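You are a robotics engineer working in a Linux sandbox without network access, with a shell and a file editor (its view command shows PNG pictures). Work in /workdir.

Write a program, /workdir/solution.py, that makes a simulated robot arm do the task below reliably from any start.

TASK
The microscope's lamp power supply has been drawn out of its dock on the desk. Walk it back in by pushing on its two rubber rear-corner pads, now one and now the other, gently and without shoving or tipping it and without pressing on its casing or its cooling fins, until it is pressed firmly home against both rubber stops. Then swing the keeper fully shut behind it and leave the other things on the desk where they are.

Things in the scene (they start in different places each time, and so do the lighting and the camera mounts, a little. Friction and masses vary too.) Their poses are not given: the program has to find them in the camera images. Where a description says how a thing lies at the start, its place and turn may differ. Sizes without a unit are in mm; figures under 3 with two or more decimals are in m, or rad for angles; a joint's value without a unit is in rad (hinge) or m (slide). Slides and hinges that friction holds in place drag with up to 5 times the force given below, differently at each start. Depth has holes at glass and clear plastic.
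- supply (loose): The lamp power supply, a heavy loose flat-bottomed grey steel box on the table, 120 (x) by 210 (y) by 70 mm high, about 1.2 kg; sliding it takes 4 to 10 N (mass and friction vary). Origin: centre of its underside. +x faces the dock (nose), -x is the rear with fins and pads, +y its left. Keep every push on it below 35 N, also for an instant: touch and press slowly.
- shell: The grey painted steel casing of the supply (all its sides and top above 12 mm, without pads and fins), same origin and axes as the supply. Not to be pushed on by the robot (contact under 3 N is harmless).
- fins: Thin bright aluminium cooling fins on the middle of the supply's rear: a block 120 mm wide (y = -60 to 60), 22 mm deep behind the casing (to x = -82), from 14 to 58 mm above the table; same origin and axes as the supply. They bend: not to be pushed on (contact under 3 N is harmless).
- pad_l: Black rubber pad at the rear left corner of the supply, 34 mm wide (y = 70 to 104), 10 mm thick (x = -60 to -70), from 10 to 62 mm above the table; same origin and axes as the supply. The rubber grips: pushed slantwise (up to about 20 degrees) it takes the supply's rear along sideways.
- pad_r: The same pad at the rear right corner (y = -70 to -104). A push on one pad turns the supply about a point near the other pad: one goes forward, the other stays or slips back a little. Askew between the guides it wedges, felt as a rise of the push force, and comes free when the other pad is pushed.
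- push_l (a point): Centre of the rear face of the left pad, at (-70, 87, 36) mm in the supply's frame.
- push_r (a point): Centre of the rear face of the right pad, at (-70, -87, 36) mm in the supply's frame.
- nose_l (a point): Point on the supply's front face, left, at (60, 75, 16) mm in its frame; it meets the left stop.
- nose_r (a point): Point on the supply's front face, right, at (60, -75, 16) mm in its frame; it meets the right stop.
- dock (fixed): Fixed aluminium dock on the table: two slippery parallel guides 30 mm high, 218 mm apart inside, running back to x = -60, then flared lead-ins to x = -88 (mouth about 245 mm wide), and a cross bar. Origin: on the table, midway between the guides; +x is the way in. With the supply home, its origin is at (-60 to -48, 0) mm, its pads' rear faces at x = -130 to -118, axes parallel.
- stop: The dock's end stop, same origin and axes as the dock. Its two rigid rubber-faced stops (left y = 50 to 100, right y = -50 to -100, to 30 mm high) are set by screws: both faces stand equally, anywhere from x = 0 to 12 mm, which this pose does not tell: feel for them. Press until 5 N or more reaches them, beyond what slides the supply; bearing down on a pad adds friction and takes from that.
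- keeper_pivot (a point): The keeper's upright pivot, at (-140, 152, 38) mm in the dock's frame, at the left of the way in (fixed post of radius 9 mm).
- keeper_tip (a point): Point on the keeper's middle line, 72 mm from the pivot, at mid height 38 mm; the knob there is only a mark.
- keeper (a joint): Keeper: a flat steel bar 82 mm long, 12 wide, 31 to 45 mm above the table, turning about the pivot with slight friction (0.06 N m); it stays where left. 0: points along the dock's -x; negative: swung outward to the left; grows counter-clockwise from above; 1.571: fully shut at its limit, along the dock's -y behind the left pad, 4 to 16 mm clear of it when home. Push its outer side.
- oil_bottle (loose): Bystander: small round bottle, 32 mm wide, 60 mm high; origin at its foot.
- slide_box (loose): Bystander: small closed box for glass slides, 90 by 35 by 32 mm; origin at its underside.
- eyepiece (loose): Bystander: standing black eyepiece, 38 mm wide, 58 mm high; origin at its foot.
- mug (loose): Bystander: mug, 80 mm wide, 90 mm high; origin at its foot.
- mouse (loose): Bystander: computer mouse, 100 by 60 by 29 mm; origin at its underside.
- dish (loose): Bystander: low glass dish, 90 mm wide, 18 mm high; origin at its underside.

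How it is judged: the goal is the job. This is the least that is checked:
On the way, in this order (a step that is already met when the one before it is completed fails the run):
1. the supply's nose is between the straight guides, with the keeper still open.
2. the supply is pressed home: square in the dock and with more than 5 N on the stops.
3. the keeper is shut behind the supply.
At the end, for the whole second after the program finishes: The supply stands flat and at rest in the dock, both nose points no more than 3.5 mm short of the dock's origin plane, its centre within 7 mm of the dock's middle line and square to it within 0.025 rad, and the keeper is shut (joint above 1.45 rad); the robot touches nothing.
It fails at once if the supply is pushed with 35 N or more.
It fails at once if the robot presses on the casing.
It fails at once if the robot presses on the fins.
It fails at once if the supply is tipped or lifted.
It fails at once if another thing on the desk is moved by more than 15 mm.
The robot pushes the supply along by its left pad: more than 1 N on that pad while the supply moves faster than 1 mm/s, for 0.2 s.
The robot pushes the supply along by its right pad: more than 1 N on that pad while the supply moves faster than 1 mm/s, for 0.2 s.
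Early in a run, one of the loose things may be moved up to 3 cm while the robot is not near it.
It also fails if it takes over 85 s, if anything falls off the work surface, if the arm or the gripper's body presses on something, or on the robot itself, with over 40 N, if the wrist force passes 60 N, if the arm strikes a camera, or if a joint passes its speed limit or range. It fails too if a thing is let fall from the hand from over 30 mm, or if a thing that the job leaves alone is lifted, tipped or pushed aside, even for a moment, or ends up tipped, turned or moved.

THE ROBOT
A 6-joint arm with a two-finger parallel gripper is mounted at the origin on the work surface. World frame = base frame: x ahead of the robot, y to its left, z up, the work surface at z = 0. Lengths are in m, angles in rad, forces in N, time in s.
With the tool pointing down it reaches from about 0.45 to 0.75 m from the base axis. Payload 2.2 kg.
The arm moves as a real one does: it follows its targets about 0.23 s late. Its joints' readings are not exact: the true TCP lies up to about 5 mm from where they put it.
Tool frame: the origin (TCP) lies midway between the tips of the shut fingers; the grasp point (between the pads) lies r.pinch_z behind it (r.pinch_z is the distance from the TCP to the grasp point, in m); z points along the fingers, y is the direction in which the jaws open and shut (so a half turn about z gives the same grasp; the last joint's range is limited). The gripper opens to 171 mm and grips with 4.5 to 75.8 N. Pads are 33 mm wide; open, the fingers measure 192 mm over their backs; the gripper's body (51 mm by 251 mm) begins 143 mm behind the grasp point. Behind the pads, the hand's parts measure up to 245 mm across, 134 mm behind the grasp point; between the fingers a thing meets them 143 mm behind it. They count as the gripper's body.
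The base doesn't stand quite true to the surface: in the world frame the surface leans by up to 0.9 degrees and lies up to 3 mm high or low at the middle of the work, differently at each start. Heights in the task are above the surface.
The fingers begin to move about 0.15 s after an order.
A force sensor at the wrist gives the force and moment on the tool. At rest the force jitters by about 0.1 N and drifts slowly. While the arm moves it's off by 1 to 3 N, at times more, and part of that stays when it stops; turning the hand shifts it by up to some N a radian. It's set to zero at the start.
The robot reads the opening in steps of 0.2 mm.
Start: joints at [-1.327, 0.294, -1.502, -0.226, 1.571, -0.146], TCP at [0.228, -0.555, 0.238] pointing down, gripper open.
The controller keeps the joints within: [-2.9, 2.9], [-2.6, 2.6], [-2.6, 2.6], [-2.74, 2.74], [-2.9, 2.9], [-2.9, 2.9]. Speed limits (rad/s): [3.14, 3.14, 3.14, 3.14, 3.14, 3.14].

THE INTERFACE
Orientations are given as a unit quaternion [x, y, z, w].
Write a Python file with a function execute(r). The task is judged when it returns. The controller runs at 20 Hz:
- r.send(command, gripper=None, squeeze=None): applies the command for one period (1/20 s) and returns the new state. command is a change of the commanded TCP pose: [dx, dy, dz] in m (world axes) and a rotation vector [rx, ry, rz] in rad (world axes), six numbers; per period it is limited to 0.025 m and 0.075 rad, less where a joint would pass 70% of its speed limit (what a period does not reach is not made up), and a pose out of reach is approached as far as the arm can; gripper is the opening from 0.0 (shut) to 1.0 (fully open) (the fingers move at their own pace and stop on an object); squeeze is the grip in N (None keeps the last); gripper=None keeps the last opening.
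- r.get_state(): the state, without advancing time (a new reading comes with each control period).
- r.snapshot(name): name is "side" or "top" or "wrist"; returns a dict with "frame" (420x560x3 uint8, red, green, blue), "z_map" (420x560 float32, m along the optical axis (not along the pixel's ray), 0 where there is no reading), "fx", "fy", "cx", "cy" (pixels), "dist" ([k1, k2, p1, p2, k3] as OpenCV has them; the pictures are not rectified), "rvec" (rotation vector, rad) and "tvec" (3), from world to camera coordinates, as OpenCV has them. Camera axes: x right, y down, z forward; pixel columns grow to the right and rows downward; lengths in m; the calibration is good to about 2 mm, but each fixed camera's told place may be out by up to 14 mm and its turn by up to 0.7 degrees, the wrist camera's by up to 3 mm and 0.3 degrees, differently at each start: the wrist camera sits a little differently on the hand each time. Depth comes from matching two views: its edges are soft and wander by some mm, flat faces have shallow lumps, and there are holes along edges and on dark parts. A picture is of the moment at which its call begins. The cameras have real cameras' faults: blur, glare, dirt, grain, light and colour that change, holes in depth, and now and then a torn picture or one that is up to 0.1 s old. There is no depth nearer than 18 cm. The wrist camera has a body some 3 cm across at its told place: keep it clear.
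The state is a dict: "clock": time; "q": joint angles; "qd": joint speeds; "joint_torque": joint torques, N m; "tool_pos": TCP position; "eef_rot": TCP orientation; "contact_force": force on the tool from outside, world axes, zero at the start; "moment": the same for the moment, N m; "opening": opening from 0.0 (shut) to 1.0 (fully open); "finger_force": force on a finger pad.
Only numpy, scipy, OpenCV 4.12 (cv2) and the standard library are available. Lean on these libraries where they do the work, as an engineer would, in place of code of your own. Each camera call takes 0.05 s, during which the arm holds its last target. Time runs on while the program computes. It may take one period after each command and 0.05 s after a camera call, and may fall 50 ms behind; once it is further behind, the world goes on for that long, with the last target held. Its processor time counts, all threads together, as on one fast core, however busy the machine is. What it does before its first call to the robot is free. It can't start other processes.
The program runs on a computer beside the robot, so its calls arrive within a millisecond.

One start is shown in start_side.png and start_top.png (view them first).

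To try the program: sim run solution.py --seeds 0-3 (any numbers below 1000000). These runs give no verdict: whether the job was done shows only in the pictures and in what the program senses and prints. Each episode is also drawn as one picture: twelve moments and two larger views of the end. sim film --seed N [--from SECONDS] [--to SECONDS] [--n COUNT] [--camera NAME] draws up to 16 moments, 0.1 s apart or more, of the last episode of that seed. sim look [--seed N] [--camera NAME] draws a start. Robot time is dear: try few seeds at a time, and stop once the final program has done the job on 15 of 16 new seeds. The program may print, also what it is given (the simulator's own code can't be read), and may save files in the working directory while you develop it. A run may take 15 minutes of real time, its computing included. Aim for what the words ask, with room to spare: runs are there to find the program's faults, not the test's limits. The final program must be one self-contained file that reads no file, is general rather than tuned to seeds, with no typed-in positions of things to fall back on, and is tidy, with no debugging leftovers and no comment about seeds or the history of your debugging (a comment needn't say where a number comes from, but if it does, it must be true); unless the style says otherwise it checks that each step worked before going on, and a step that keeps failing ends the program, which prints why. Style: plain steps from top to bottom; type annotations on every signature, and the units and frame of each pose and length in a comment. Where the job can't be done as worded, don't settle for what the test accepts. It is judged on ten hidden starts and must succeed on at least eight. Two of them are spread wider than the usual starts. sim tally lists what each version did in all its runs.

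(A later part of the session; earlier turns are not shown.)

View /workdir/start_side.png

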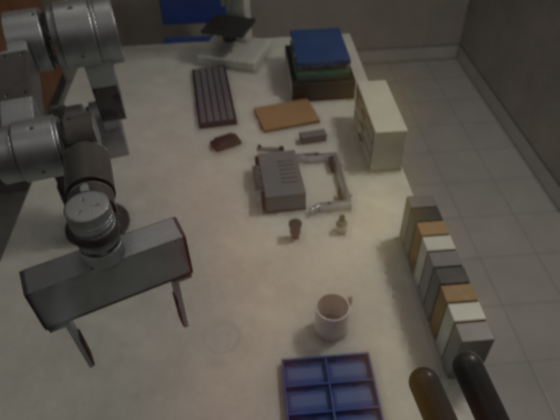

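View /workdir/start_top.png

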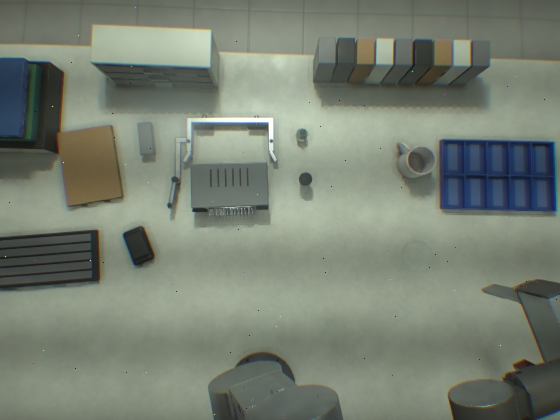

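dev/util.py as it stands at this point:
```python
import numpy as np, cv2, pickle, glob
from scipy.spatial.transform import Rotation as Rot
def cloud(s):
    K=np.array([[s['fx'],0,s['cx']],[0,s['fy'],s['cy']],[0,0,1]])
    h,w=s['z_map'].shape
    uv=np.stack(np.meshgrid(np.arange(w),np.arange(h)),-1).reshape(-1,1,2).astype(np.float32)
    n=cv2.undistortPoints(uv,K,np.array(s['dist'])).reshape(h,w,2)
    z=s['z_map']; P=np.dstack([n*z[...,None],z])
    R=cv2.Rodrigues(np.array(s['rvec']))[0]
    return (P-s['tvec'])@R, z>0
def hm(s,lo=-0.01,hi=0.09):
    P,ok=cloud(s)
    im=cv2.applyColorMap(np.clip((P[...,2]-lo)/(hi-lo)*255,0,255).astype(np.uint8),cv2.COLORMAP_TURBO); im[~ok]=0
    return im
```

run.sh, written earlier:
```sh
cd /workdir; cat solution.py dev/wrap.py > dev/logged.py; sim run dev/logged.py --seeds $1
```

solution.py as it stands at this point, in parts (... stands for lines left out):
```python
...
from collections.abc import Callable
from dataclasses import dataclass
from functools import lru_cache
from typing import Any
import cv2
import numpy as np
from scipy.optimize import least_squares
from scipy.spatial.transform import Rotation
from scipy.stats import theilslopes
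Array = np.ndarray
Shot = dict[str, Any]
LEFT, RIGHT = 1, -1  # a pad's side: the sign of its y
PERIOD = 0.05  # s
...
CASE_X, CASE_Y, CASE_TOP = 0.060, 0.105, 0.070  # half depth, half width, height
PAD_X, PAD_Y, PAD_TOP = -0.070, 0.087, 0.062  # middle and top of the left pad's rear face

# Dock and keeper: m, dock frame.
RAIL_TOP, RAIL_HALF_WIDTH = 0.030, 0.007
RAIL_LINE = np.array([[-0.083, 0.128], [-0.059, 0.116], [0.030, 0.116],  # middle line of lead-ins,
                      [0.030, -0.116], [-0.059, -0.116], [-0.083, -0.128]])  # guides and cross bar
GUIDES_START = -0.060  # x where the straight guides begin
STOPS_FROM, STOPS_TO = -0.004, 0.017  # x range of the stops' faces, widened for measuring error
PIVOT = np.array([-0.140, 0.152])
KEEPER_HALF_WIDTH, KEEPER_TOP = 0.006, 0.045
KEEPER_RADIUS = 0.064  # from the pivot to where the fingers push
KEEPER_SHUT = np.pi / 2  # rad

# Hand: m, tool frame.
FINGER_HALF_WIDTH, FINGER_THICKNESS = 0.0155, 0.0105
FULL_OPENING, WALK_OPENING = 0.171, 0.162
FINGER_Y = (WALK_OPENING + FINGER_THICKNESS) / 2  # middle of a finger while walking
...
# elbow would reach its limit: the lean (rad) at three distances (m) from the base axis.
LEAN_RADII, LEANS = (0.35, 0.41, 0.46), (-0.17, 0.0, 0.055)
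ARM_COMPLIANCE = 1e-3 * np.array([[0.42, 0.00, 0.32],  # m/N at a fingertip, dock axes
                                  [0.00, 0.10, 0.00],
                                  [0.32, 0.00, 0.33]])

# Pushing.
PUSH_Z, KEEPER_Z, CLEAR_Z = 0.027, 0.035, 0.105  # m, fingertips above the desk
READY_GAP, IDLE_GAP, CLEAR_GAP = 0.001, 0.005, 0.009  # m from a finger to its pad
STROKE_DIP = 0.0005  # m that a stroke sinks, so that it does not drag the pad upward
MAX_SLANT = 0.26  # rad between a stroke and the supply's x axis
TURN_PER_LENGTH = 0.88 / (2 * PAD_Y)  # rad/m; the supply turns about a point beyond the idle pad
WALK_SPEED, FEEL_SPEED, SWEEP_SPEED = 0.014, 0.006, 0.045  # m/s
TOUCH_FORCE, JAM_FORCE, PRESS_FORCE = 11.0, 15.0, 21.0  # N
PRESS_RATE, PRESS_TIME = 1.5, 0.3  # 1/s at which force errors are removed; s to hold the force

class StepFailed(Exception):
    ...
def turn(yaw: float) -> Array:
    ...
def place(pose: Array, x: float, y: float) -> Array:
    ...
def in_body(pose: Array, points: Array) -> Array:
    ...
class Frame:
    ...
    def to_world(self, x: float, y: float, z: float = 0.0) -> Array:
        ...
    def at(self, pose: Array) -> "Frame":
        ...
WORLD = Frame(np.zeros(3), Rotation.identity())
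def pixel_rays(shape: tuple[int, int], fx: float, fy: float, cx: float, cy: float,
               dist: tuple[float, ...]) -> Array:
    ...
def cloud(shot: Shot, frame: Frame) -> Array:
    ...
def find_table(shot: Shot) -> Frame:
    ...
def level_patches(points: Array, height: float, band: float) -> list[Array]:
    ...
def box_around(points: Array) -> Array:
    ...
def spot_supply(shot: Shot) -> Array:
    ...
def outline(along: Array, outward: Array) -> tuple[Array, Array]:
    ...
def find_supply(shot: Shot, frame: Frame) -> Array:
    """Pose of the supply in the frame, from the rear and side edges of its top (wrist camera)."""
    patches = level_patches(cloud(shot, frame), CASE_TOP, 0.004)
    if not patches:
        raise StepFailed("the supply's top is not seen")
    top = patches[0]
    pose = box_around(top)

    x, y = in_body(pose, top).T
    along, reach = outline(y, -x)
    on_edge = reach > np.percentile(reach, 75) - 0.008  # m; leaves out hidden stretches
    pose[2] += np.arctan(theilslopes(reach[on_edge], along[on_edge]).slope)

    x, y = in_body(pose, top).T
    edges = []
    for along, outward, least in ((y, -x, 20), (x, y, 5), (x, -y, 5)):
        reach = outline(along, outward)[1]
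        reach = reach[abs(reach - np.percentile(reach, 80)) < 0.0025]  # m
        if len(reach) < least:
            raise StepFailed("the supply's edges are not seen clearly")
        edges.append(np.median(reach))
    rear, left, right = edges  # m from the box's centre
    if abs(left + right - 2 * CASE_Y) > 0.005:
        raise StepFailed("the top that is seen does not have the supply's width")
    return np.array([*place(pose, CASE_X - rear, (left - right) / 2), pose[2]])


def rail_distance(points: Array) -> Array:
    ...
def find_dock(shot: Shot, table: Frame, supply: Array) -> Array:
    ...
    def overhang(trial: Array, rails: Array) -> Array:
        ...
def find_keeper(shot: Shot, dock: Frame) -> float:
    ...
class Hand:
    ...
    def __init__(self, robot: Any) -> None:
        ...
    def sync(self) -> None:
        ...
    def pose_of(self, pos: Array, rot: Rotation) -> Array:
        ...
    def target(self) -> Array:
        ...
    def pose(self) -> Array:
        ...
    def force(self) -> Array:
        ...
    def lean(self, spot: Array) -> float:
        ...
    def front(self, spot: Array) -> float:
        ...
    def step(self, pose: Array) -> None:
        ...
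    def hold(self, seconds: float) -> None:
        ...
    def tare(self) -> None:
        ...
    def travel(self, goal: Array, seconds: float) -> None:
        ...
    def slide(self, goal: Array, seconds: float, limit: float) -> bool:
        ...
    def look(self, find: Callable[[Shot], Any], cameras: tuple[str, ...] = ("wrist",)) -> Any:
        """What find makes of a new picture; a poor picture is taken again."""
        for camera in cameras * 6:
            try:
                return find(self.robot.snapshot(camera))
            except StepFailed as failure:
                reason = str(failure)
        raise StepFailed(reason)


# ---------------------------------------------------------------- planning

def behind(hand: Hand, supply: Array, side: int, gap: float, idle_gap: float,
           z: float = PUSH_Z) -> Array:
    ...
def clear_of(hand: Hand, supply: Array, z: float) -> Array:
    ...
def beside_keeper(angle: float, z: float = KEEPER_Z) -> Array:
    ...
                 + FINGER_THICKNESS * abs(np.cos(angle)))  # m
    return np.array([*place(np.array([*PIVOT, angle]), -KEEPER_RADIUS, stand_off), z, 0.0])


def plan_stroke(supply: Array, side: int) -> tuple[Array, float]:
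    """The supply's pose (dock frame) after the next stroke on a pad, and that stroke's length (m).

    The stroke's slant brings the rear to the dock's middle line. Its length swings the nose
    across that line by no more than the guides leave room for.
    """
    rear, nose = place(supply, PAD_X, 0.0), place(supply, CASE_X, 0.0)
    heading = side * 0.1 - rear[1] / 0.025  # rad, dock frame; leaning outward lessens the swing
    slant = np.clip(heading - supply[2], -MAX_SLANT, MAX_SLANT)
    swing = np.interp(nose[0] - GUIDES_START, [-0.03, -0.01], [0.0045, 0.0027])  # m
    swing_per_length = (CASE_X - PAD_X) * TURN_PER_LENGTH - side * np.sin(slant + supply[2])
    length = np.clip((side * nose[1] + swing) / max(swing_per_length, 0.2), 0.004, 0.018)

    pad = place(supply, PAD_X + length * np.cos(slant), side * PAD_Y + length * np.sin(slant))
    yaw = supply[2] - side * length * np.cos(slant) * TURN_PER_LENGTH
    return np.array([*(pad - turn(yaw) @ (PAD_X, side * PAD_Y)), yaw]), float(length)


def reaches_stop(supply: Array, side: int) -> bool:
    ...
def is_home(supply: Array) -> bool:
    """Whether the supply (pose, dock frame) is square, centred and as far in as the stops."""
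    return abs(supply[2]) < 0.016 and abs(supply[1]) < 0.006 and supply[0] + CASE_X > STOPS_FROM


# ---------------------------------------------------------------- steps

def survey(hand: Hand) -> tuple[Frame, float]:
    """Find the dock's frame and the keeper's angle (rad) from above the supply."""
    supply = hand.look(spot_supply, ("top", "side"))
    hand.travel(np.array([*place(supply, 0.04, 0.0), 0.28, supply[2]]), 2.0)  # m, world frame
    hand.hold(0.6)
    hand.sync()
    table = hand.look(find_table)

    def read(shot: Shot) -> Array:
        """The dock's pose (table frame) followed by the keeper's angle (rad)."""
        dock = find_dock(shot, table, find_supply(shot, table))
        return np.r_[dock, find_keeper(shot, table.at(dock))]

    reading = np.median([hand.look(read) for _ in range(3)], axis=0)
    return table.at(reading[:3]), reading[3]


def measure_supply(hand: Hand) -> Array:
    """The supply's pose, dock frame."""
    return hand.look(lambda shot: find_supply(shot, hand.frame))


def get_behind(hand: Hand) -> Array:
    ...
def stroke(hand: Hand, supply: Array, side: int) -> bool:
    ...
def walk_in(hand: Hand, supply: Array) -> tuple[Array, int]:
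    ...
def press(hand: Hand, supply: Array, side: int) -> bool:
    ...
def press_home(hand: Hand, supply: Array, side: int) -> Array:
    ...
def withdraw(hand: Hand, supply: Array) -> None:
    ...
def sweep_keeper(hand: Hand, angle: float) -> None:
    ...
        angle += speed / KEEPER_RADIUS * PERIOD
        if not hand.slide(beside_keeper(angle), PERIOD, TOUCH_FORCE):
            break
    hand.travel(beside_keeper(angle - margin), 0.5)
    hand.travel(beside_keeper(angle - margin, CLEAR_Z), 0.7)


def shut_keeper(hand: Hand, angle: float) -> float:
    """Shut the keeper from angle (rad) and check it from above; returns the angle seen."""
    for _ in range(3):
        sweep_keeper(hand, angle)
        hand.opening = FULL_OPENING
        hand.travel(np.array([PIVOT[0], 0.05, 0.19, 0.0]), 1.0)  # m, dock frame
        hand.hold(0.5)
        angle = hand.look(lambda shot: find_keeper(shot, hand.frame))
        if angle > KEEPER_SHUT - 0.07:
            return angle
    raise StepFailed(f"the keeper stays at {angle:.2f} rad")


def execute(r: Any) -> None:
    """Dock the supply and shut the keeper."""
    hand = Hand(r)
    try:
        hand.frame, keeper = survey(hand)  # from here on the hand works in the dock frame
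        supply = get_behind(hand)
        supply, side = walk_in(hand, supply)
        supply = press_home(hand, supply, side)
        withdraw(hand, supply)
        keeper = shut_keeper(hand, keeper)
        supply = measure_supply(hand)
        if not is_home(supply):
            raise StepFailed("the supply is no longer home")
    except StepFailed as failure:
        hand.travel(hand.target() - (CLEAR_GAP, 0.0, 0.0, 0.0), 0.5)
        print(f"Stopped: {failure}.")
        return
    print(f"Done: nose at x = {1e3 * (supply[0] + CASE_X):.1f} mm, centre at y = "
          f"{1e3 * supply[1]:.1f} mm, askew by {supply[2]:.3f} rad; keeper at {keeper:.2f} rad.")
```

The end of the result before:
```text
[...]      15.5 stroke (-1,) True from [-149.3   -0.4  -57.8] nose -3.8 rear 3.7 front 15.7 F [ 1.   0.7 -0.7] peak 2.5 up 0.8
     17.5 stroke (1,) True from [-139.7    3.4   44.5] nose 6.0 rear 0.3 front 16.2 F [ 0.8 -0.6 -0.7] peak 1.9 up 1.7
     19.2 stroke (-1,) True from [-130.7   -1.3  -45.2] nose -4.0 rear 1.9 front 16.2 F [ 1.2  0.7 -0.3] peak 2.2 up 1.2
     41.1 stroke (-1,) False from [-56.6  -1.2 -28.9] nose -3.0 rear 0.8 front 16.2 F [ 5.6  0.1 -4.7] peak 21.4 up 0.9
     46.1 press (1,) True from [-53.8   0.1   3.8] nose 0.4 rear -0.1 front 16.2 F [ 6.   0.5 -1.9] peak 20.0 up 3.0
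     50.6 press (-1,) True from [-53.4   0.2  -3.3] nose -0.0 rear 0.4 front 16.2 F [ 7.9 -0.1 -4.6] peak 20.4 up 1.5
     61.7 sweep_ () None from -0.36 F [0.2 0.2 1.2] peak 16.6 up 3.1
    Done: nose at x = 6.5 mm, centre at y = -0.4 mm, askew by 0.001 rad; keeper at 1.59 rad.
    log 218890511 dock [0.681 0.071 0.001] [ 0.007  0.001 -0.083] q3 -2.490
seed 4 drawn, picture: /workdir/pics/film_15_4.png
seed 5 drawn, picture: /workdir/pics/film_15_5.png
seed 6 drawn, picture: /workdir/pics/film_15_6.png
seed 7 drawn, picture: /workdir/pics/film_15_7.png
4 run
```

```bash
cd /workdir; cat > dev/padforce.py <<'E'
# forward force on each pad from the (less noisy) wrist moment, while the finger advances; best 0.3 s window per stroke
import sys,pickle,numpy as np
from scipy.spatial.transform import Rotation as Rot
np.set_printoptions(precision=2,suppress=True,linewidth=200)
for tag in sys.argv[1:]:
    log,shots=pickle.load(open(f'data/run_{tag}.pkl','rb'))
    R=Rot.from_quat(log[-1][5]).inv();o=log[-1][4]
    t=np.array([l[0]['clock'] for l in log]);P=R.apply([l[0]['tool_pos']-o for l in log]);M=R.apply([l[0]['moment'] for l in log]);F=R.apply([l[3]-l[0]['contact_force'] for l in log])
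    yaw=np.array([(R*Rot.from_quat(l[0]['eef_rot'])).as_euler('ZYX')[0] for l in log])
    ts=[s[1]['clock'] for s in shots if s[0]=='wrist' and R.apply(s[1]['tool_pos']-o)[2]<.04]
    m0=M[np.searchsorted(t,ts[0])-2];out={1:[],-1:[]}
    for a,b in zip(ts,ts[1:]):
        k=np.flatnonzero((t>a)&(t<=b))
        if len(k)<15 or F[k,0].max()>9: continue
        side=-int(np.sign(yaw[k[-1]]-yaw[k[10]]));x=P[k,0]-side*.086*yaw[k];v=np.gradient(x,t[k])
        fx=np.where(v>.003,(M[k,1]-m0[1])/.275,0)
        out[side].append(max(fx[i:i+7].min() for i in range(len(k)-6)))
    print(tag,'L',np.array(out[1]),'R',np.array(out[-1]))
E
python3 dev/padforce.py 218888577 218888265 218889250 218890511
```

View /workdir/pics/film_15_7.png

```text
218888577 L [1.78 1.77 1.74 1.73 1.71 1.72 1.93] R [2.12 1.91 1.95 1.98 1.95 1.96 1.99]
218888265 L [1.5  1.57 1.55 1.58 1.61 1.56 1.6 ] R [1.76 1.71 1.58 1.59 1.61 1.59 1.6  1.61]
218889250 L [1.42 1.88 1.98 2.01 1.98 1.95 1.96] R [1.79 1.95 2.02 2.07 2.06 2.04 2.06]
218890511 L [1.44 1.39 1.49 1.44 1.47 1.45 1.45 1.45 1.48] R [1.52 1.51 1.49 1.46 1.45 1.43 1.54]
```

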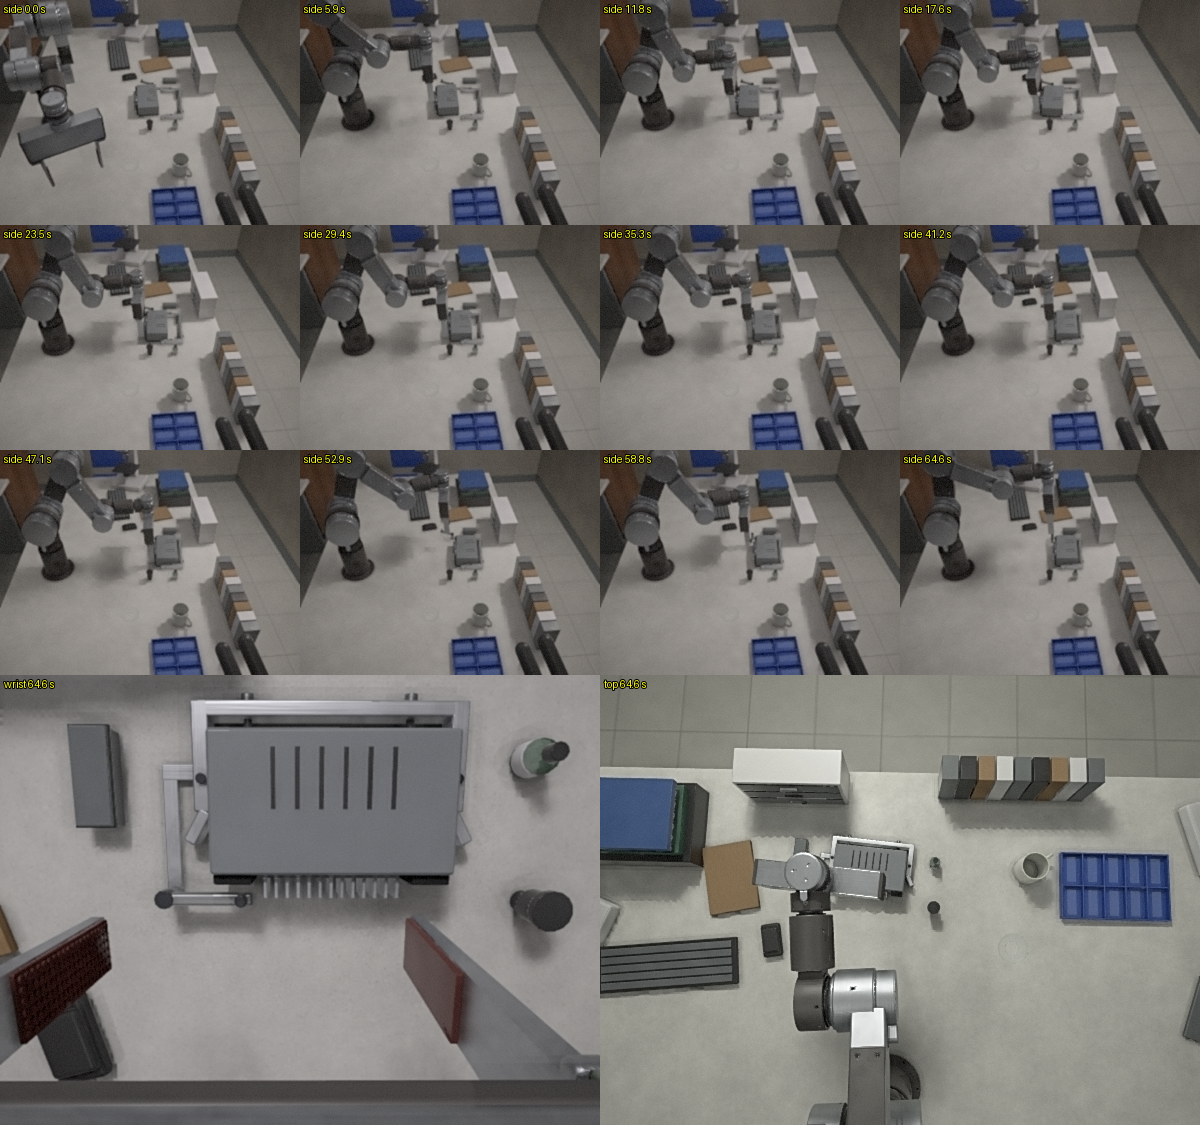

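```bash
cd /workdir; python3 - <<'E'
s=open('solution.py').read()
s=s.replace('''    The stroke's slant brings the rear to the dock's middle line. Its length swings the nose
    across that line by no more than the guides leave room for.
''','''    The stroke's slant brings the rear to the dock's middle line. Its length swings the nose
    across that line: between the guides, until it has run a few mm along the far one.
''')
s=s.replace('''    swing = np.interp(nose[0] - GUIDES_START, [-0.03, -0.01], [0.0045, 0.0027])  # m
''','')
s=s.replace("(side * nose[1] + swing) / max(swing_per_length, 0.2), 0.004, 0.018)","(side * nose[1] + NOSE_SWING) / max(swing_per_length, 0.2), *STROKE_LENGTHS)")
s=s.replace('''GUIDES_START = -0.060  # x where the straight guides begin
''','')
s=s.replace('''STROKE_DIP =''','''STROKE_LENGTHS = (0.004, 0.019)  # m, shortest and longest
NOSE_SWING = 0.0055  # m past the dock's middle line at which a stroke aims the nose
STROKE_DIP =''',1)
s=s.replace("KEEPER_SHUT - 0.07","KEEPER_SHUT - 0.05")
open('solution.py','w').write(s)
E
awk 'length>100' solution.py
cat > dev/stress_lean.py <<'E'
LEAN_RADII=(0.41,0.47,0.50)
VERBOSE=True
E
cat > dev/stress_off.py <<'E'
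VERBOSE=True
_gb=get_behind
def get_behind(hand):
    s=_gb(hand)
    # spoil the start: swing the nose far to one side with a long stroke
    side=RIGHT if place(s,CASE_X,0)[1]>0 else LEFT
    L=(0.021-abs(place(s,CASE_X,0)[1]))/0.68
    pad=place(s,PAD_X+L,side*PAD_Y-side*.25*L);yaw=s[2]-side*L*TURN_PER_LENGTH*.8
    g=np.array([*(pad-turn(yaw)@(PAD_X,side*PAD_Y)),yaw])
    hand.travel(behind(hand,s,side,.001,.006),.4);hand.slide(behind(hand,g,side,0,.006),L/.01,10);hand.hold(.4)
    return measure_supply(hand)
E
cat solution.py dev/wrap.py dev/stress_lean.py > dev/s1.py; cat solution.py dev/wrap.py dev/stress_off.py > dev/s2.py; sim run dev/s1.py --seeds 3; sim run dev/s2.py --seeds 7
```

```text
seed 3: ran (61.26 s, 0.21 s of it while the program computed)
  peaks (forces smoothed over 0.04 s; joint_speed as a share of its limit): {'wrist_N': 22.18, 'joint_speed': 0.26}
  printed:
      retry 3 find_supply the top that is seen does not have the supply's width
      retry 5 find_supply the top that is seen does not have the supply's width
      retry 7 find_supply the top that is seen does not have the supply's width
     10.0 stroke (-1,) True from [-169.6   -1.4  -94.2] nose -7.1 rear 5.1 front 15.5 F [ 2.1  0.7 -2.7] peak 3.9 up 0.6
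     11.9 stroke (1,) True from [-158.8    2.3   24.6] nose 3.7 rear 0.5 front 16.4 F [ 1.5 -1.1 -0. ] peak 3.3 up 1.5
     14.1 stroke (-1,) True from [-149.4   -3.1  -64.7] nose -7.0 rear 1.5 front 16.7 F [1.5 0.5 1.3] peak 2.7 up 2.0
     16.2 stroke (1,) True from [-138.8    2.1   42.6] nose 4.7 rear -0.8 front 16.9 F [ 1.  -0.5  1.4] peak 2.3 up 1.7
     18.4 stroke (-1,) True from [-128.9   -2.9  -64.4] nose -6.7 rear 1.6 front 16.8 F [1.7 0.5 0.9] peak 2.4 up 1.4
     20.5 stroke (1,) True from [-118.7    1.8   44.7] nose 4.5 rear -1.3 front 17.0 F [ 2.5 -1.4 -0.8] peak 4.4 up 1.5
     22.7 stroke (-1,) True from [-108.    -1.3  -47.9] nose -4.1 rear 2.1 front 16.9 F [ 2.8  1.  -1.8] peak 4.6 up 1.4
     24.8 stroke (1,) True from [-97.4   1.6  45.9] nose 4.3 rear -1.7 front 16.9 F [ 2.6 -1.5 -2.2] peak 4.8 up 0.6
     27.0 stroke (-1,) True from [-87.2  -1.5 -45.3] nose -4.2 rear 1.7 front 16.7 F [ 2.6  1.2 -2. ] peak 4.7 up 0.6
     31.0 stroke (1,) True from [-76.6   1.5  48.5] nose 4.5 rear -1.8 front 16.7 F [ 3.  -1.9 -2.6] peak 4.9 up 1.7
     35.1 stroke (-1,) True from [-66.4  -1.2 -46.9] nose -4.1 rear 2.0 front 16.6 F [ 3.2  2.1 -2.1] peak 9.3 up 0.7
     37.7 stroke (1,) False from [-56.    1.6  46. ] nose 4.4 rear -1.6 front 16.5 F [ 5.1 -0.2 -5.3] peak 22.4 up 1.5
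     42.6 press (-1,) True from [-51.3  -0.6  -4.9] nose -0.8 rear -0.2 front 16.5 F [ 7.7 -0.2 -2.3] peak 20.1 up 3.2
     47.6 press (1,) True from [-51.4  -0.5   1.2] nose -0.5 rear -0.6 front 16.5 F [ 6.3  1.  -1.9] peak 20.1 up 3.2
     58.4 sweep_ () None from -0.39 F [0.1 0.1 1.8] peak 17.4 up 2.7
    Done: nose at x = 8.8 mm, centre at y = -0.6 mm, askew by -0.002 rad; keeper at 1.59 rad.
    log 218987827 dock [ 0.665  0.017 -0.003] [ 0.004 -0.009  0.029] q3 -2.382
seed 3 drawn, picture: /workdir/pics/film_16_3.png
1 run
seed 7: ran (64.33 s, 0.23 s of it while the program computed)
  peaks (forces smoothed over 0.04 s; joint_speed as a share of its limit): {'wrist_N': 20.44, 'joint_speed': 0.28}
  printed:
     14.0 stroke (1,) True from [-158.6   15.   139.6] nose 23.4 rear 5.3 front 15.5 F [ 1.5 -0.9 -0.5] peak 2.5 up 1.0
     18.1 stroke (1,) True from [-145.6    7.1   60.2] nose 10.7 rear 2.9 front 15.8 F [ 1.2 -1.1 -0.8] peak 2.1 up 1.2
     20.0 stroke (-1,) True from [-134.8    1.2  -38.3] nose -1.1 rear 3.9 front 15.8 F [ 1.5  0.3 -0.7] peak 2.2 up 1.2
     22.2 stroke (1,) True from [-126.6    4.3   57.4] nose 7.8 rear 0.3 front 16.3 F [ 1.2 -0.9 -0.8] peak 2.1 up 1.0
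     24.3 stroke (-1,) True from [-116.5   -0.8  -42.9] nose -3.3 rear 2.3 front 16.2 F [ 2.1  0.7 -0.6] peak 3.6 up 1.6
     26.4 stroke (1,) True from [-106.4    2.    55. ] nose 5.3 rear -1.9 front 16.3 F [ 1.6 -1.  -0.7] peak 3.6 up 1.5
     28.5 stroke (-1,) True from [-96.3  -0.8 -37.8] nose -3.1 rear 1.8 front 16.2 F [ 2.2  0.8 -1.4] peak 3.9 up 0.7
     30.6 stroke (1,) True from [-86.6   2.1  53.4] nose 5.3 rear -1.6 front 16.4 F [ 1.8 -1.1 -1.5] peak 3.5 up 1.2
     34.5 stroke (-1,) True from [-76.7  -0.8 -40.2] nose -3.2 rear 2.0 front 16.2 F [ 2.7  1.5 -1.7] peak 4.0 up 1.0
     38.6 stroke (1,) True from [-66.7   2.1  54.2] nose 5.4 rear -1.7 front 16.4 F [ 2.3 -1.7 -1.6] peak 3.9 up 0.7
     40.8 stroke (-1,) False from [-56.7  -0.7 -39. ] nose -3.1 rear 2.0 front 16.1 F [ 5.3 -0.2 -4.3] peak 20.3 up 1.0
     45.8 press (1,) True from [-53.1   1.2  -1.3] nose 1.2 rear 1.3 front 16.1 F [ 5.3  0.2 -0.9] peak 20.0 up 3.8
     50.3 press (-1,) True from [-53.4   1.5  -3.8] nose 1.2 rear 1.7 front 16.1 F [ 8.5 -0.3 -5.1] peak 20.5 up 1.6
     61.4 sweep_ () None from -0.36 F [ 0.3 -0.   1. ] peak 14.9 up 2.5
    Done: nose at x = 6.6 mm, centre at y = 0.8 mm, askew by -0.001 rad; keeper at 1.60 rad.
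    log 219027199 dock [0.681 0.071 0.001] [ 0.007  0.001 -0.083] q3 -2.491
seed 7 drawn, picture: /workdir/pics/film_17_7.png
1 run
```

```bash
cd /workdir; cat > dev/off2.py <<'E'
import sys; sys.path[:0]=['dev','.']
import pickle,glob,numpy as np,cv2, solution as S
from util import hm
np.set_printoptions(precision=1,suppress=True,linewidth=200)
ims=[]
for f in sorted(glob.glob('data/run_*')):
    log,shots=pickle.load(open(f,'rb'));W=[]
    T=S.find_table(shots[1][2])
    for i,(n,st,s) in enumerate(shots):
        if n!='wrist':continue
        top=S.level_patches(S.cloud(s,T),.07,.004)[0];p=S.box_around(top)
        x,y=S.in_body(p,top).T;al,re=S.outline(y,-x);on=re>np.percentile(re,75)-.008;p[2]+=np.arctan(S.theilslopes(re[on],al[on]).slope)
        x,y=S.in_body(p,top).T;e=[]
        for o in(y,-y):
            re=S.outline(x,o)[1];e.append(np.median(re[abs(re-np.percentile(re,80))<.0025]))
        W.append(sum(e)*1e3)
    print(f,np.array(W))
    if '218987827' in f: ims=[np.vstack([shots[i][2]['frame'][...,::-1],hm(shots[i][2])]) for i in(2,3,5)]
cv2.imwrite('data/m.png',np.hstack(ims))
E
python3 dev/off2.py; python3 dev/padforce.py 218987827 219027199
```

View /workdir/data/m.png

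```text
data/run_218018947.pkl [206.  206.3 208.  209.1 208.8 208.9 209.1 209.  208.8 209.1 208.7 208.9 208.7 209.  208.9 208.9 208.8 208.8 208.9 209.  208.8 208.9 208.9 209.2 208.8 209.  209.  209.2 208.8 208.9 208.9 209. ]
data/run_218224392.pkl [206.2 206.5 207.5 208.2 208.2 208.2 208.2 208.3 208.5 208.4 208.5 208.1 208.2 208.3 208.4 208.3 208.4 208.2 208.5 208.3 208.6 208.8 208.5 208.4 208.8 208.3]
data/run_218382772.pkl [206.3 207.  208.  208.9 208.8 208.6 209.  209.  208.9 208.7 209.  208.8 209.  209.  209.1 208.9 209.1 208.8 209.3 209.1 209.2 209.1 208.8 209.2]
data/run_218490191.pkl [205.4 204.7 204.8 204.7 205.9 207.7 208.2 208.2 208.2 208.2 208.1 208.4 208.3 208.3 208.3 208.6 208.4 208.7 208.2 208.5 208.4 208.3 208.1 208.5 208.2 207.4]
data/run_218888265.pkl [206.2 206.2 206.3 206.2 206.3 207.5 208.6 208.5 208.3 208.5 208.3 208.5 208.1 208.4 208.1 208.5 208.3 208.3 208.4 208.3 208.4 208.3 208.1 208.4 208.4 207.6 207.6]
data/run_218888577.pkl [205.6 205.7 205.4 205.6 205.6 206.4 207.1 206.8 206.8 207.1 206.9 207.2 206.9 207.3 207.1 207.2 207.  207.2 207.1 207.4 207.1 207.3 207.2 207.3 206.3 206.5]
data/run_218889250.pkl [205.7 205.6 205.4 205.9 205.7 206.8 207.  206.9 207.3 207.2 207.3 207.1 207.2 207.4 207.  207.2 207.2 207.2 207.3 207.3 207.5 207.  207.4 207.1 206.7 206.6]
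data/run_218890511.pkl [206.2 206.4 206.3 206.4 206.2 207.2 208.1 208.1 208.  208.1 208.2 208.3 208.2 208.2 208.  208.5 208.  208.2 208.3 208.4 208.1 208.3 208.2 208.4 208.3 208.4 207.4 207.8]
data/run_218987827.pkl [206.6 205.  204.8 206.2 204.8 205.  204.5 205.5 207.7 208.5 208.3 208.4 208.2 208.5 208.4 208.2 208.5 208.2 208.6 208.4 208.5 208.3 208.7 208.3 207.3 207.4]
data/run_219027199.pkl [206.2 206.4 206.3 206.4 206.6 207.3 208.1 208.4 207.8 208.1 208.2 208.  208.4 208.2 208.3 208.3 208.2 208.2 208.6 208.5 208.3 207.7 207.5]
218987827 L [1.59 1.8  3.37 3.99 4.22] R [2.   1.55 2.06 3.9  4.07 4.29]
219027199 L [1.6  1.55 1.49 2.04 2.16 2.36] R [1.32 1.46 2.15 1.91 2.39]
```

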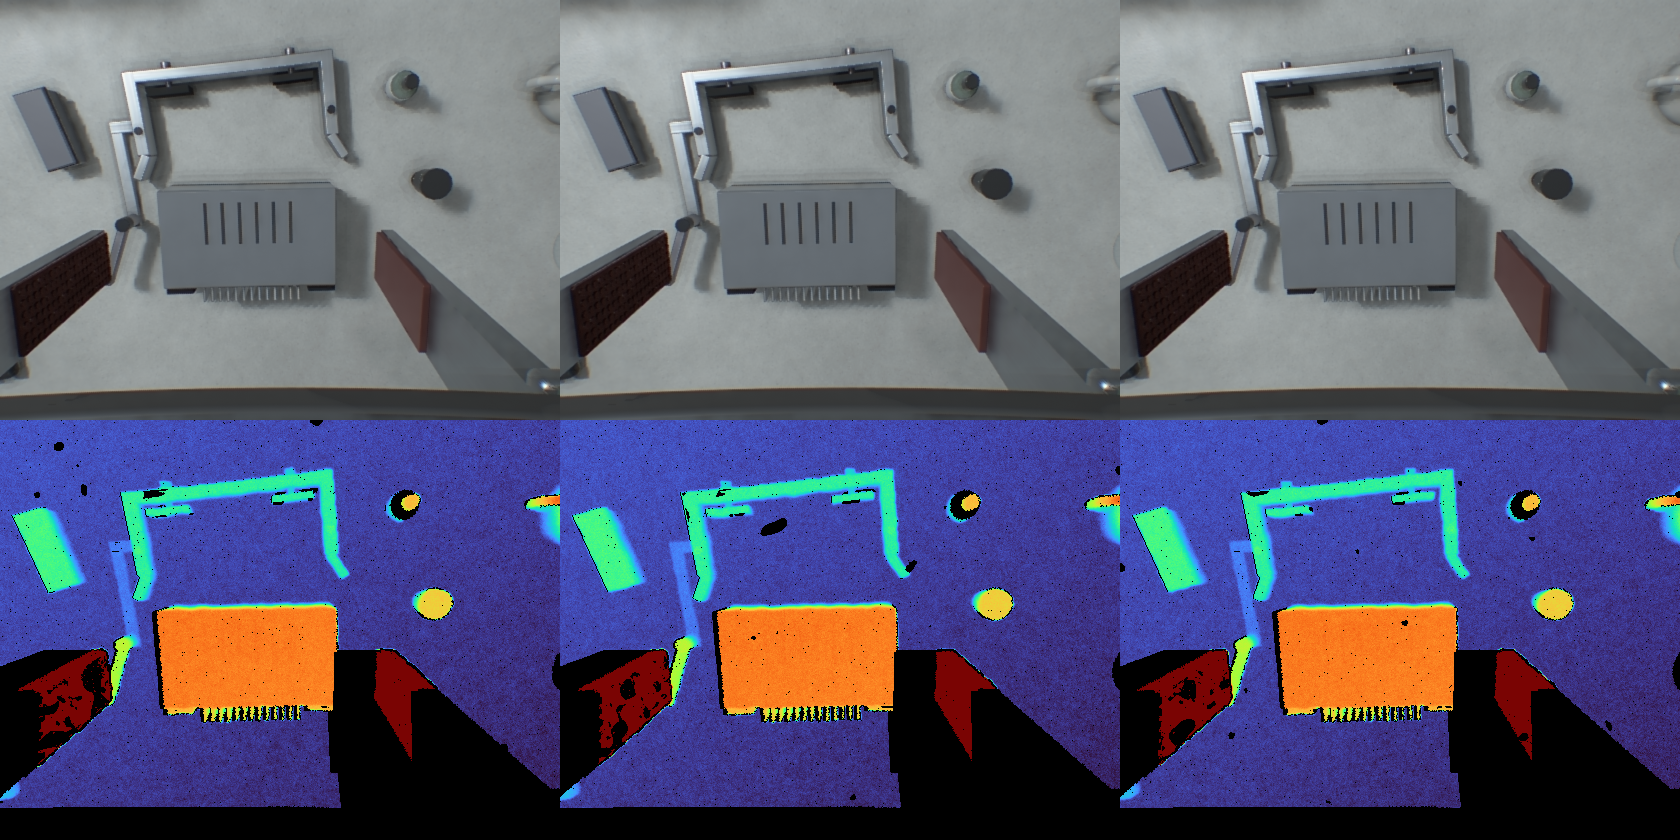

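```bash
cd /workdir; cat > dev/off3.py <<'E'
import sys; sys.path[:0]=['dev','.']
import pickle,glob,numpy as np,cv2, solution as S
from scipy.spatial.transform import Rotation as Rot
from util import hm
np.set_printoptions(precision=0,suppress=True,linewidth=200)
worst=[]
for f in sorted(glob.glob('data/run_*')):
    log,shots=pickle.load(open(f,'rb'));D=S.Frame(log[-1][4],Rot.from_quat(log[-1][5]));out=[]
    for i,(n,st,s) in enumerate(shots):
        if n!='wrist' or st['tool_pos'][2]>.05:continue
        p=S.find_supply(s,D);K=np.array([[s['fx'],0,s['cx']],[0,s['fy'],s['cy']],[0,0,1]])
        P=np.array([D.to_world(*S.place(p,x,.105),.07) for x in np.arange(-.06,.06,.002)])
        uv=cv2.projectPoints(P,s['rvec'],s['tvec'],K,s['dist'])[0][:,0]
        top=S.level_patches(S.cloud(s,D),.07,.004)[0];x,y=S.in_body(p,top).T;re=S.outline(x,y)[1]
        out.append((uv[0,0],(re>.1025).sum()*4,len(re)*4));worst.append((out[-1][1],uv[0,0],f,i))
    out=np.array(out);print(f,'corner col',out[:,0].min(),out[:,0].max(),'left edge seen mm',out[:,1].min(),out[:,1].max(),'of',out[:,2].max())
worst.sort();ims=[]
for _,_,f,i in worst[:3]:
    s=pickle.load(open(f,'rb'))[1][i][2];ims.append(np.vstack([s['frame'][...,::-1],hm(s)]))
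cv2.imwrite('data/m.png',np.hstack(ims))
E
python3 dev/off3.py
```

View /workdir/data/m.png

```text
data/run_218018947.pkl corner col 18.062929290843044 22.007036724745774 left edge seen mm 56.0 96.0 of 108.0
data/run_218224392.pkl corner col 14.549673896361071 20.393619338551673 left edge seen mm 44.0 92.0 of 108.0
data/run_218382772.pkl corner col 16.628975061253527 21.928199966563398 left edge seen mm 56.0 100.0 of 108.0
data/run_218490191.pkl corner col 17.282583411808446 21.924019228703116 left edge seen mm 64.0 100.0 of 108.0
data/run_218888265.pkl corner col 17.685952578941226 21.346536822769565 left edge seen mm 68.0 96.0 of 104.0
data/run_218888577.pkl corner col 18.698757039031648 21.26153057881686 left edge seen mm 80.0 100.0 of 108.0
data/run_218889250.pkl corner col 16.193321837799488 24.96859360807747 left edge seen mm 60.0 100.0 of 108.0
data/run_218890511.pkl corner col 16.452894556243393 20.8216301180326 left edge seen mm 68.0 100.0 of 108.0
data/run_218987827.pkl corner col 9.796269729094547 23.40903425979252 left edge seen mm 32.0 96.0 of 108.0
data/run_219027199.pkl corner col 15.598850076227166 21.52961370404404 left edge seen mm 64.0 100.0 of 108.0
```

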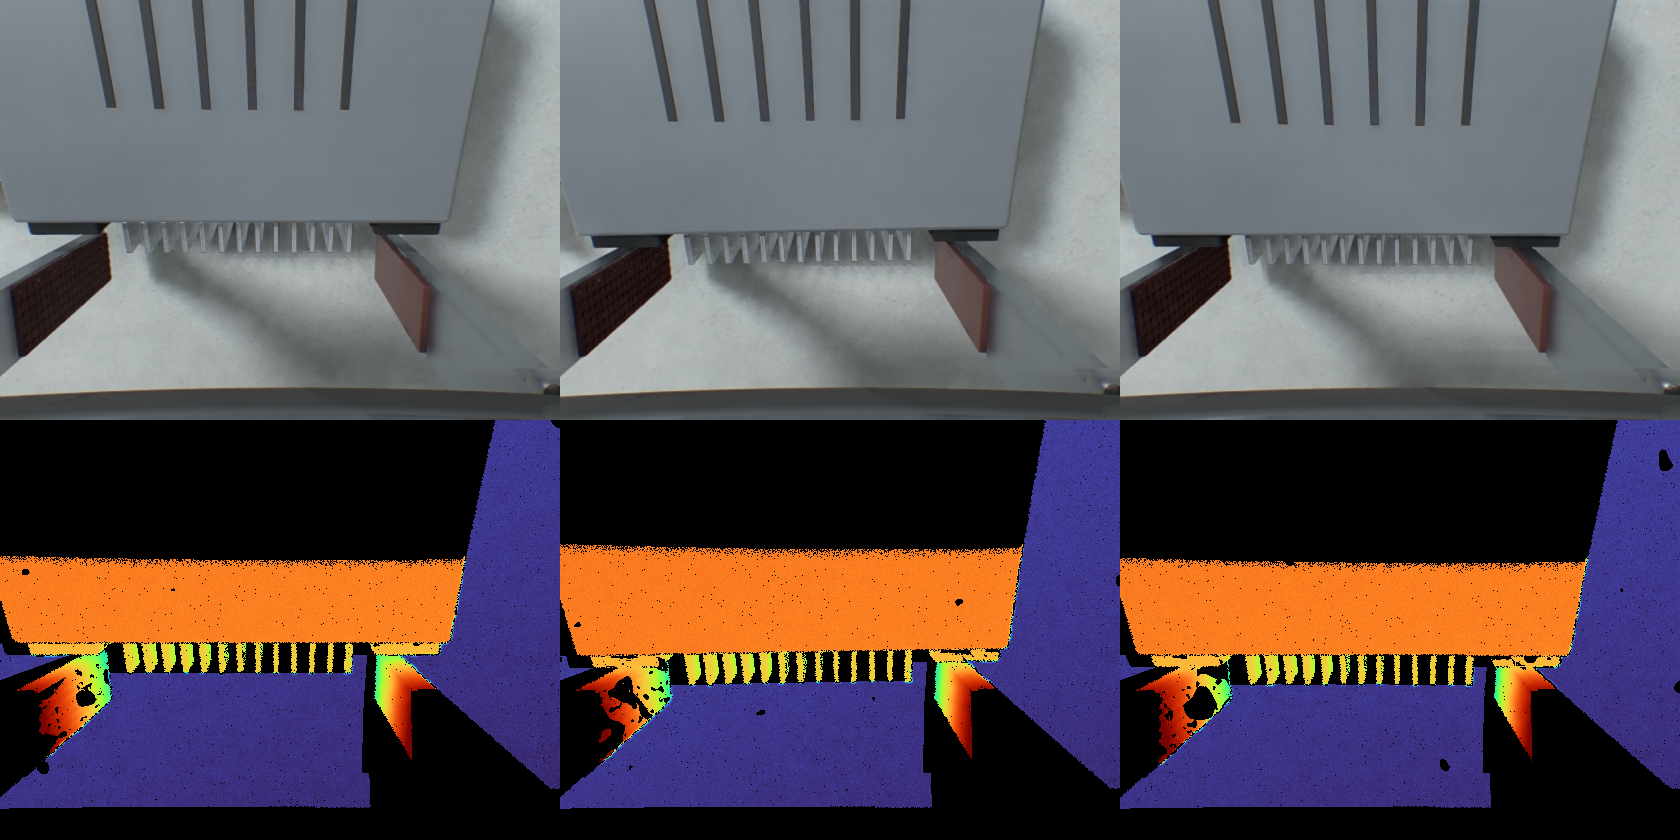

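```bash
cd /workdir; python3 - <<'E'
s=open('solution.py').read()
def rep(a,b):
    global s
    assert s.count(a)==1,a
    s=s.replace(a,b)
rep("0.027, 0.035, 0.105","0.034, 0.035, 0.105")
rep('''    if abs(left + right - 2 * CASE_Y) > 0.005:
''','''    if not -0.011 < left + right - 2 * CASE_Y < 0.004:  # m; soft edges make the top look narrow
''')
i=s.index('def survey');j=s.index('def measure_supply')
s=s[:i]+'''def survey(hand: Hand) -> Frame:
    """Find the dock's frame from above the supply."""
    supply = hand.look(spot_supply, ("top", "side"))
    hand.travel(np.array([*place(supply, 0.035, -0.02), 0.28, supply[2]]), 2.0)  # m, world frame
    hand.hold(0.6)
    hand.sync()
    table = hand.look(find_table)
    return table.at(hand.look_thrice(lambda shot: find_dock(shot, table, find_supply(shot, table))))


'''+s[j:]
rep('''        raise StepFailed(reason)
''','''        raise StepFailed(reason)

    def look_thrice(self, find: Callable[[Shot], Any]) -> Any:
        """The median of what find makes of three wrist pictures, which outvotes a torn one."""
        return np.median([self.look(find) for _ in range(3)], axis=0)
''')
i=s.index('def shut_keeper');j=s.index('def execute')
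s=s[:i]+'''def measure_keeper(hand: Hand) -> float:
    """The keeper's angle (rad), seen from above between the open fingers."""
    hand.opening = FULL_OPENING
    hand.travel(np.array([PIVOT[0], 0.08, 0.19, 0.0]), 1.0)  # m, dock frame
    hand.hold(0.5)
    return hand.look_thrice(lambda shot: find_keeper(shot, hand.frame))


def shut_keeper(hand: Hand) -> float:
    """Sweep the keeper until it is seen to be shut; returns its angle (rad)."""
    angle = measure_keeper(hand)
    for _ in range(2):
        sweep_keeper(hand, angle)
        angle = measure_keeper(hand)
        if angle > KEEPER_SHUT - 0.05:
            return angle
    raise StepFailed(f"the keeper stays at {angle:.2f} rad")


'''+s[j:]
rep("hand.frame, keeper = survey(hand)","hand.frame = survey(hand)")
rep("shut_keeper(hand, keeper)","shut_keeper(hand)")
open('solution.py','w').write(s)
E
awk 'length>100' solution.py; bash dev/run.sh 8-11
```

```text
seed 8: ran (57.53 s, 0.33 s of it while the program computed)
  peaks (forces smoothed over 0.04 s; joint_speed as a share of its limit): {'wrist_N': 21.51, 'joint_speed': 0.28}
  printed:
     10.0 stroke (-1,) True from [-155.3   -1.5  -37.1] nose -3.7 rear 1.1 front 15.5 F [1.  0.1 0.6] peak 2.0 up 1.2
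     12.2 stroke (1,) True from [-146.     3.2   62.4] nose 6.9 rear -1.2 front 15.5 F [ 1.5 -0.6 -0.9] peak 2.4 up 1.2
     14.3 stroke (-1,) True from [-135.8   -1.5  -42.5] nose -4.1 rear 1.4 front 15.6 F [ 1.1  0.1 -0.3] peak 2.6 up 1.8
     16.5 stroke (1,) True from [-125.9    2.7   63.6] nose 6.5 rear -1.8 front 15.6 F [ 1.6 -0.3 -0.2] peak 3.6 up 1.7
     18.6 stroke (-1,) True from [-115.8   -0.9  -40.7] nose -3.4 rear 1.9 front 15.8 F [ 1.4  0.5 -0.2] peak 4.0 up 1.2
     32.4 stroke (1,) False from [-65.4   1.9  55.3] nose 5.2 rear -2.0 front 15.5 F [ 5.3  0.3 -4.4] peak 20.7 up 0.7
     37.6 press (-1,) True from [-57.3  -1.6 -26.5] nose -3.2 rear 0.3 front 15.5 F [ 9.3  0.6 -5. ] peak 21.3 up 1.5
     42.0 press (1,) True from [-55.5  -0.4  -2.5] nose -0.5 rear -0.2 front 15.5 F [ 6.3  1.2 -2.1] peak 20.4 up 2.7
     54.4 sweep_ () None from -0.33 F [-0.   0.3  1.1] peak 18.4 up 2.2
    Done: nose at x = 4.4 mm, centre at y = -1.2 mm, askew by -0.007 rad; keeper at 1.57 rad.
    log 219181737 dock [ 0.687  0.112 -0.006] [-0.007  0.011  0.093] q3 -2.438
seed 9: ran (58.27 s, 0.32 s of it while the program computed)
  peaks (forces smoothed over 0.04 s; joint_speed as a share of its limit): {'wrist_N': 21.32, 'joint_speed': 0.3}
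  printed:
     12.0 stroke (1,) True from [-159.2    8.6  120.8] nose 15.8 rear 0.1 front 15.5 F [ 2.  -0.4 -1.6] peak 3.1 up 0.4
     13.9 stroke (1,) True from [-147.6    2.9   16.1] nose 3.9 rear 1.8 front 16.0 F [ 1.4 -0.6 -0.1] peak 2.8 up 1.6
     16.0 stroke (-1,) True from [-139.4   -1.7  -67.2] nose -5.7 rear 3.0 front 16.2 F [ 1.6  0.7 -1. ] peak 2.6 up 0.8
     18.2 stroke (1,) True from [-129.4    2.7   40.1] nose 5.1 rear -0.1 front 16.4 F [ 1.3 -0.1 -0.1] peak 3.9 up 1.7
     20.3 stroke (-1,) True from [-119.3   -2.1  -60.9] nose -5.7 rear 2.2 front 16.4 F [ 1.9  0.8 -2. ] peak 4.4 up 0.3
     33.7 stroke (1,) False from [-66.2   1.8  50.5] nose 4.8 rear -1.8 front 16.7 F [ 5.8  0.6 -4.9] peak 21.9 up 1.6
     38.4 press (-1,) True from [-60.9  -0.7  -5.4] nose -1.1 rear -0.4 front 16.7 F [ 8.4 -0.9 -4. ] peak 21.1 up 1.8
     43.1 press (1,) True from [-60.6  -0.7   3.7] nose -0.4 rear -0.9 front 16.7 F [ 8.2  1.5 -4.2] peak 21.5 up 1.7
     55.2 sweep_ () None from -0.41 F [ 0.1 -0.1  0.8] peak 17.1 up 1.7
    Done: nose at x = 0.4 mm, centre at y = -1.1 mm, askew by -0.000 rad; keeper at 1.56 rad.
    log 219181745 dock [ 0.719  0.042 -0.007] [-0.008  0.012  0.089] q3 -2.380
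seed 10: ran (60.52 s, 0.22 s of it while the program computed)
  peaks (forces smoothed over 0.04 s; joint_speed as a share of its limit): {'wrist_N': 23.19, 'joint_speed': 0.28}
  printed:
      8.6 stroke (-1,) True from [-161.7   -6.9   94.4] nose -1.2 rear -13.5 front 15.5 F [ 2.   1.1 -0.5] peak 3.0 up 0.2
     10.8 stroke (1,) True from [-158.    -3.4  122.6] nose 4.0 rear -11.9 front 15.5 F [ 2.1 -0.3 -1.8] peak 3.4 up 0.7
     12.4 stroke (-1,) True from [-149.4   -4.9   16.4] nose -3.9 rear -6.1 front 15.3 F [ 1.8  1.  -1.2] peak 3.0 up 0.5
     14.5 stroke (1,) True from [-1.426e+02  1.000e-01  7.170e+01] nose 4.4 rear -4.9 front 15.2 F [ 2.3 -0.7 -1.6] peak 3.4 up 0.8
     16.6 stroke (-1,) True from [-133.6   -2.6  -33.3] nose -4.6 rear -0.2 front 15.1 F [ 1.9  1.1 -1.9] peak 3.4 up 0.9
     34.7 stroke (1,) False from [-60.7   1.8  45.5] nose 4.5 rear -1.4 front 15.0 F [ 7.  -0.7 -6.6] peak 24.0 up 0.4
     39.9 press (-1,) True from [-53.6  -1.3 -25.3] nose -2.8 rear 0.5 front 15.0 F [ 8.4  0.4 -3.5] peak 20.5 up 2.7
     44.5 press (1,) True from [-51.7  -0.1  -0.7] nose -0.1 rear -0.1 front 15.0 F [ 7.5  0.9 -3.9] peak 20.9 up 2.5
     57.5 sweep_ () None from -0.53 F [-0.  -0.2  1.2] peak 16.8 up 2.0
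    Done: nose at x = 9.5 mm, centre at y = -0.2 mm, askew by -0.001 rad; keeper at 1.59 rad.
    log 219183361 dock [ 0.65  -0.133 -0.006] [ 0.006  0.016 -0.108] q3 -2.509
seed 11: ran (60.13 s, 0.23 s of it while the program computed)
  peaks (forces smoothed over 0.04 s; joint_speed as a share of its limit): {'wrist_N': 20.9, 'joint_speed': 0.28}
  printed:
      9.2 stroke (1,) True from [-168.9   10.  -104.9] nose 3.7 rear 17.3 front 15.5 F [ 1.6 -1.  -0.6] peak 2.4 up 0.6
     11.4 stroke (-1,) True from [-164.7    5.9 -140.3] nose -2.5 rear 15.7 front 15.0 F [ 1.5  0.  -0.3] peak 2.3 up 1.1
     13.0 stroke (1,) True from [-156.1    7.4  -31.5] nose 5.5 rear 9.6 front 14.7 F [ 1.7 -1.1 -0.5] peak 2.7 up 0.4
     15.1 stroke (-1,) True from [-149.5    2.1  -82. ] nose -2.8 rear 7.8 front 14.6 F [ 1.7 -0.2 -1.4] peak 2.7 up 0.6
     17.1 stroke (1,) True from [-140.9    4.    27.8] nose 5.7 rear 2.1 front 14.5 F [ 1.8 -1.  -0.5] peak 2.9 up 0.7
     33.3 stroke (-1,) False from [-70.1  -0.4 -33. ] nose -2.3 rear 2.0 front 14.2 F [ 6.3 -0.3 -5.8] peak 21.4 up 1.4
     39.3 press (1,) True from [-63.1   2.   45.3] nose 4.7 rear -1.1 front 14.2 F [ 7.9  0.5 -3. ] peak 20.0 up 3.0
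     44.0 press (-1,) True from [-58.4  -1.1  -3.2] nose -1.3 rear -0.9 front 14.2 F [ 7.8  0.3 -2.9] peak 20.2 up 2.5
     57.1 sweep_ () None from -0.40 F [-0.1 -0.2  0.5] peak 15.6 up 2.5
    Done: nose at x = 1.8 mm, centre at y = -2.1 mm, askew by -0.002 rad; keeper at 1.60 rad.
    log 219182704 dock [ 0.673  0.035 -0.008] [-0.012  0.    -0.148] q3 -2.498
seed 8 drawn, picture: /workdir/pics/film_21_8.png
seed 9 drawn, picture: /workdir/pics/film_21_9.png
seed 10 drawn, picture: /workdir/pics/film_21_10.png
seed 11 drawn, picture: /workdir/pics/film_21_11.png
4 run
```

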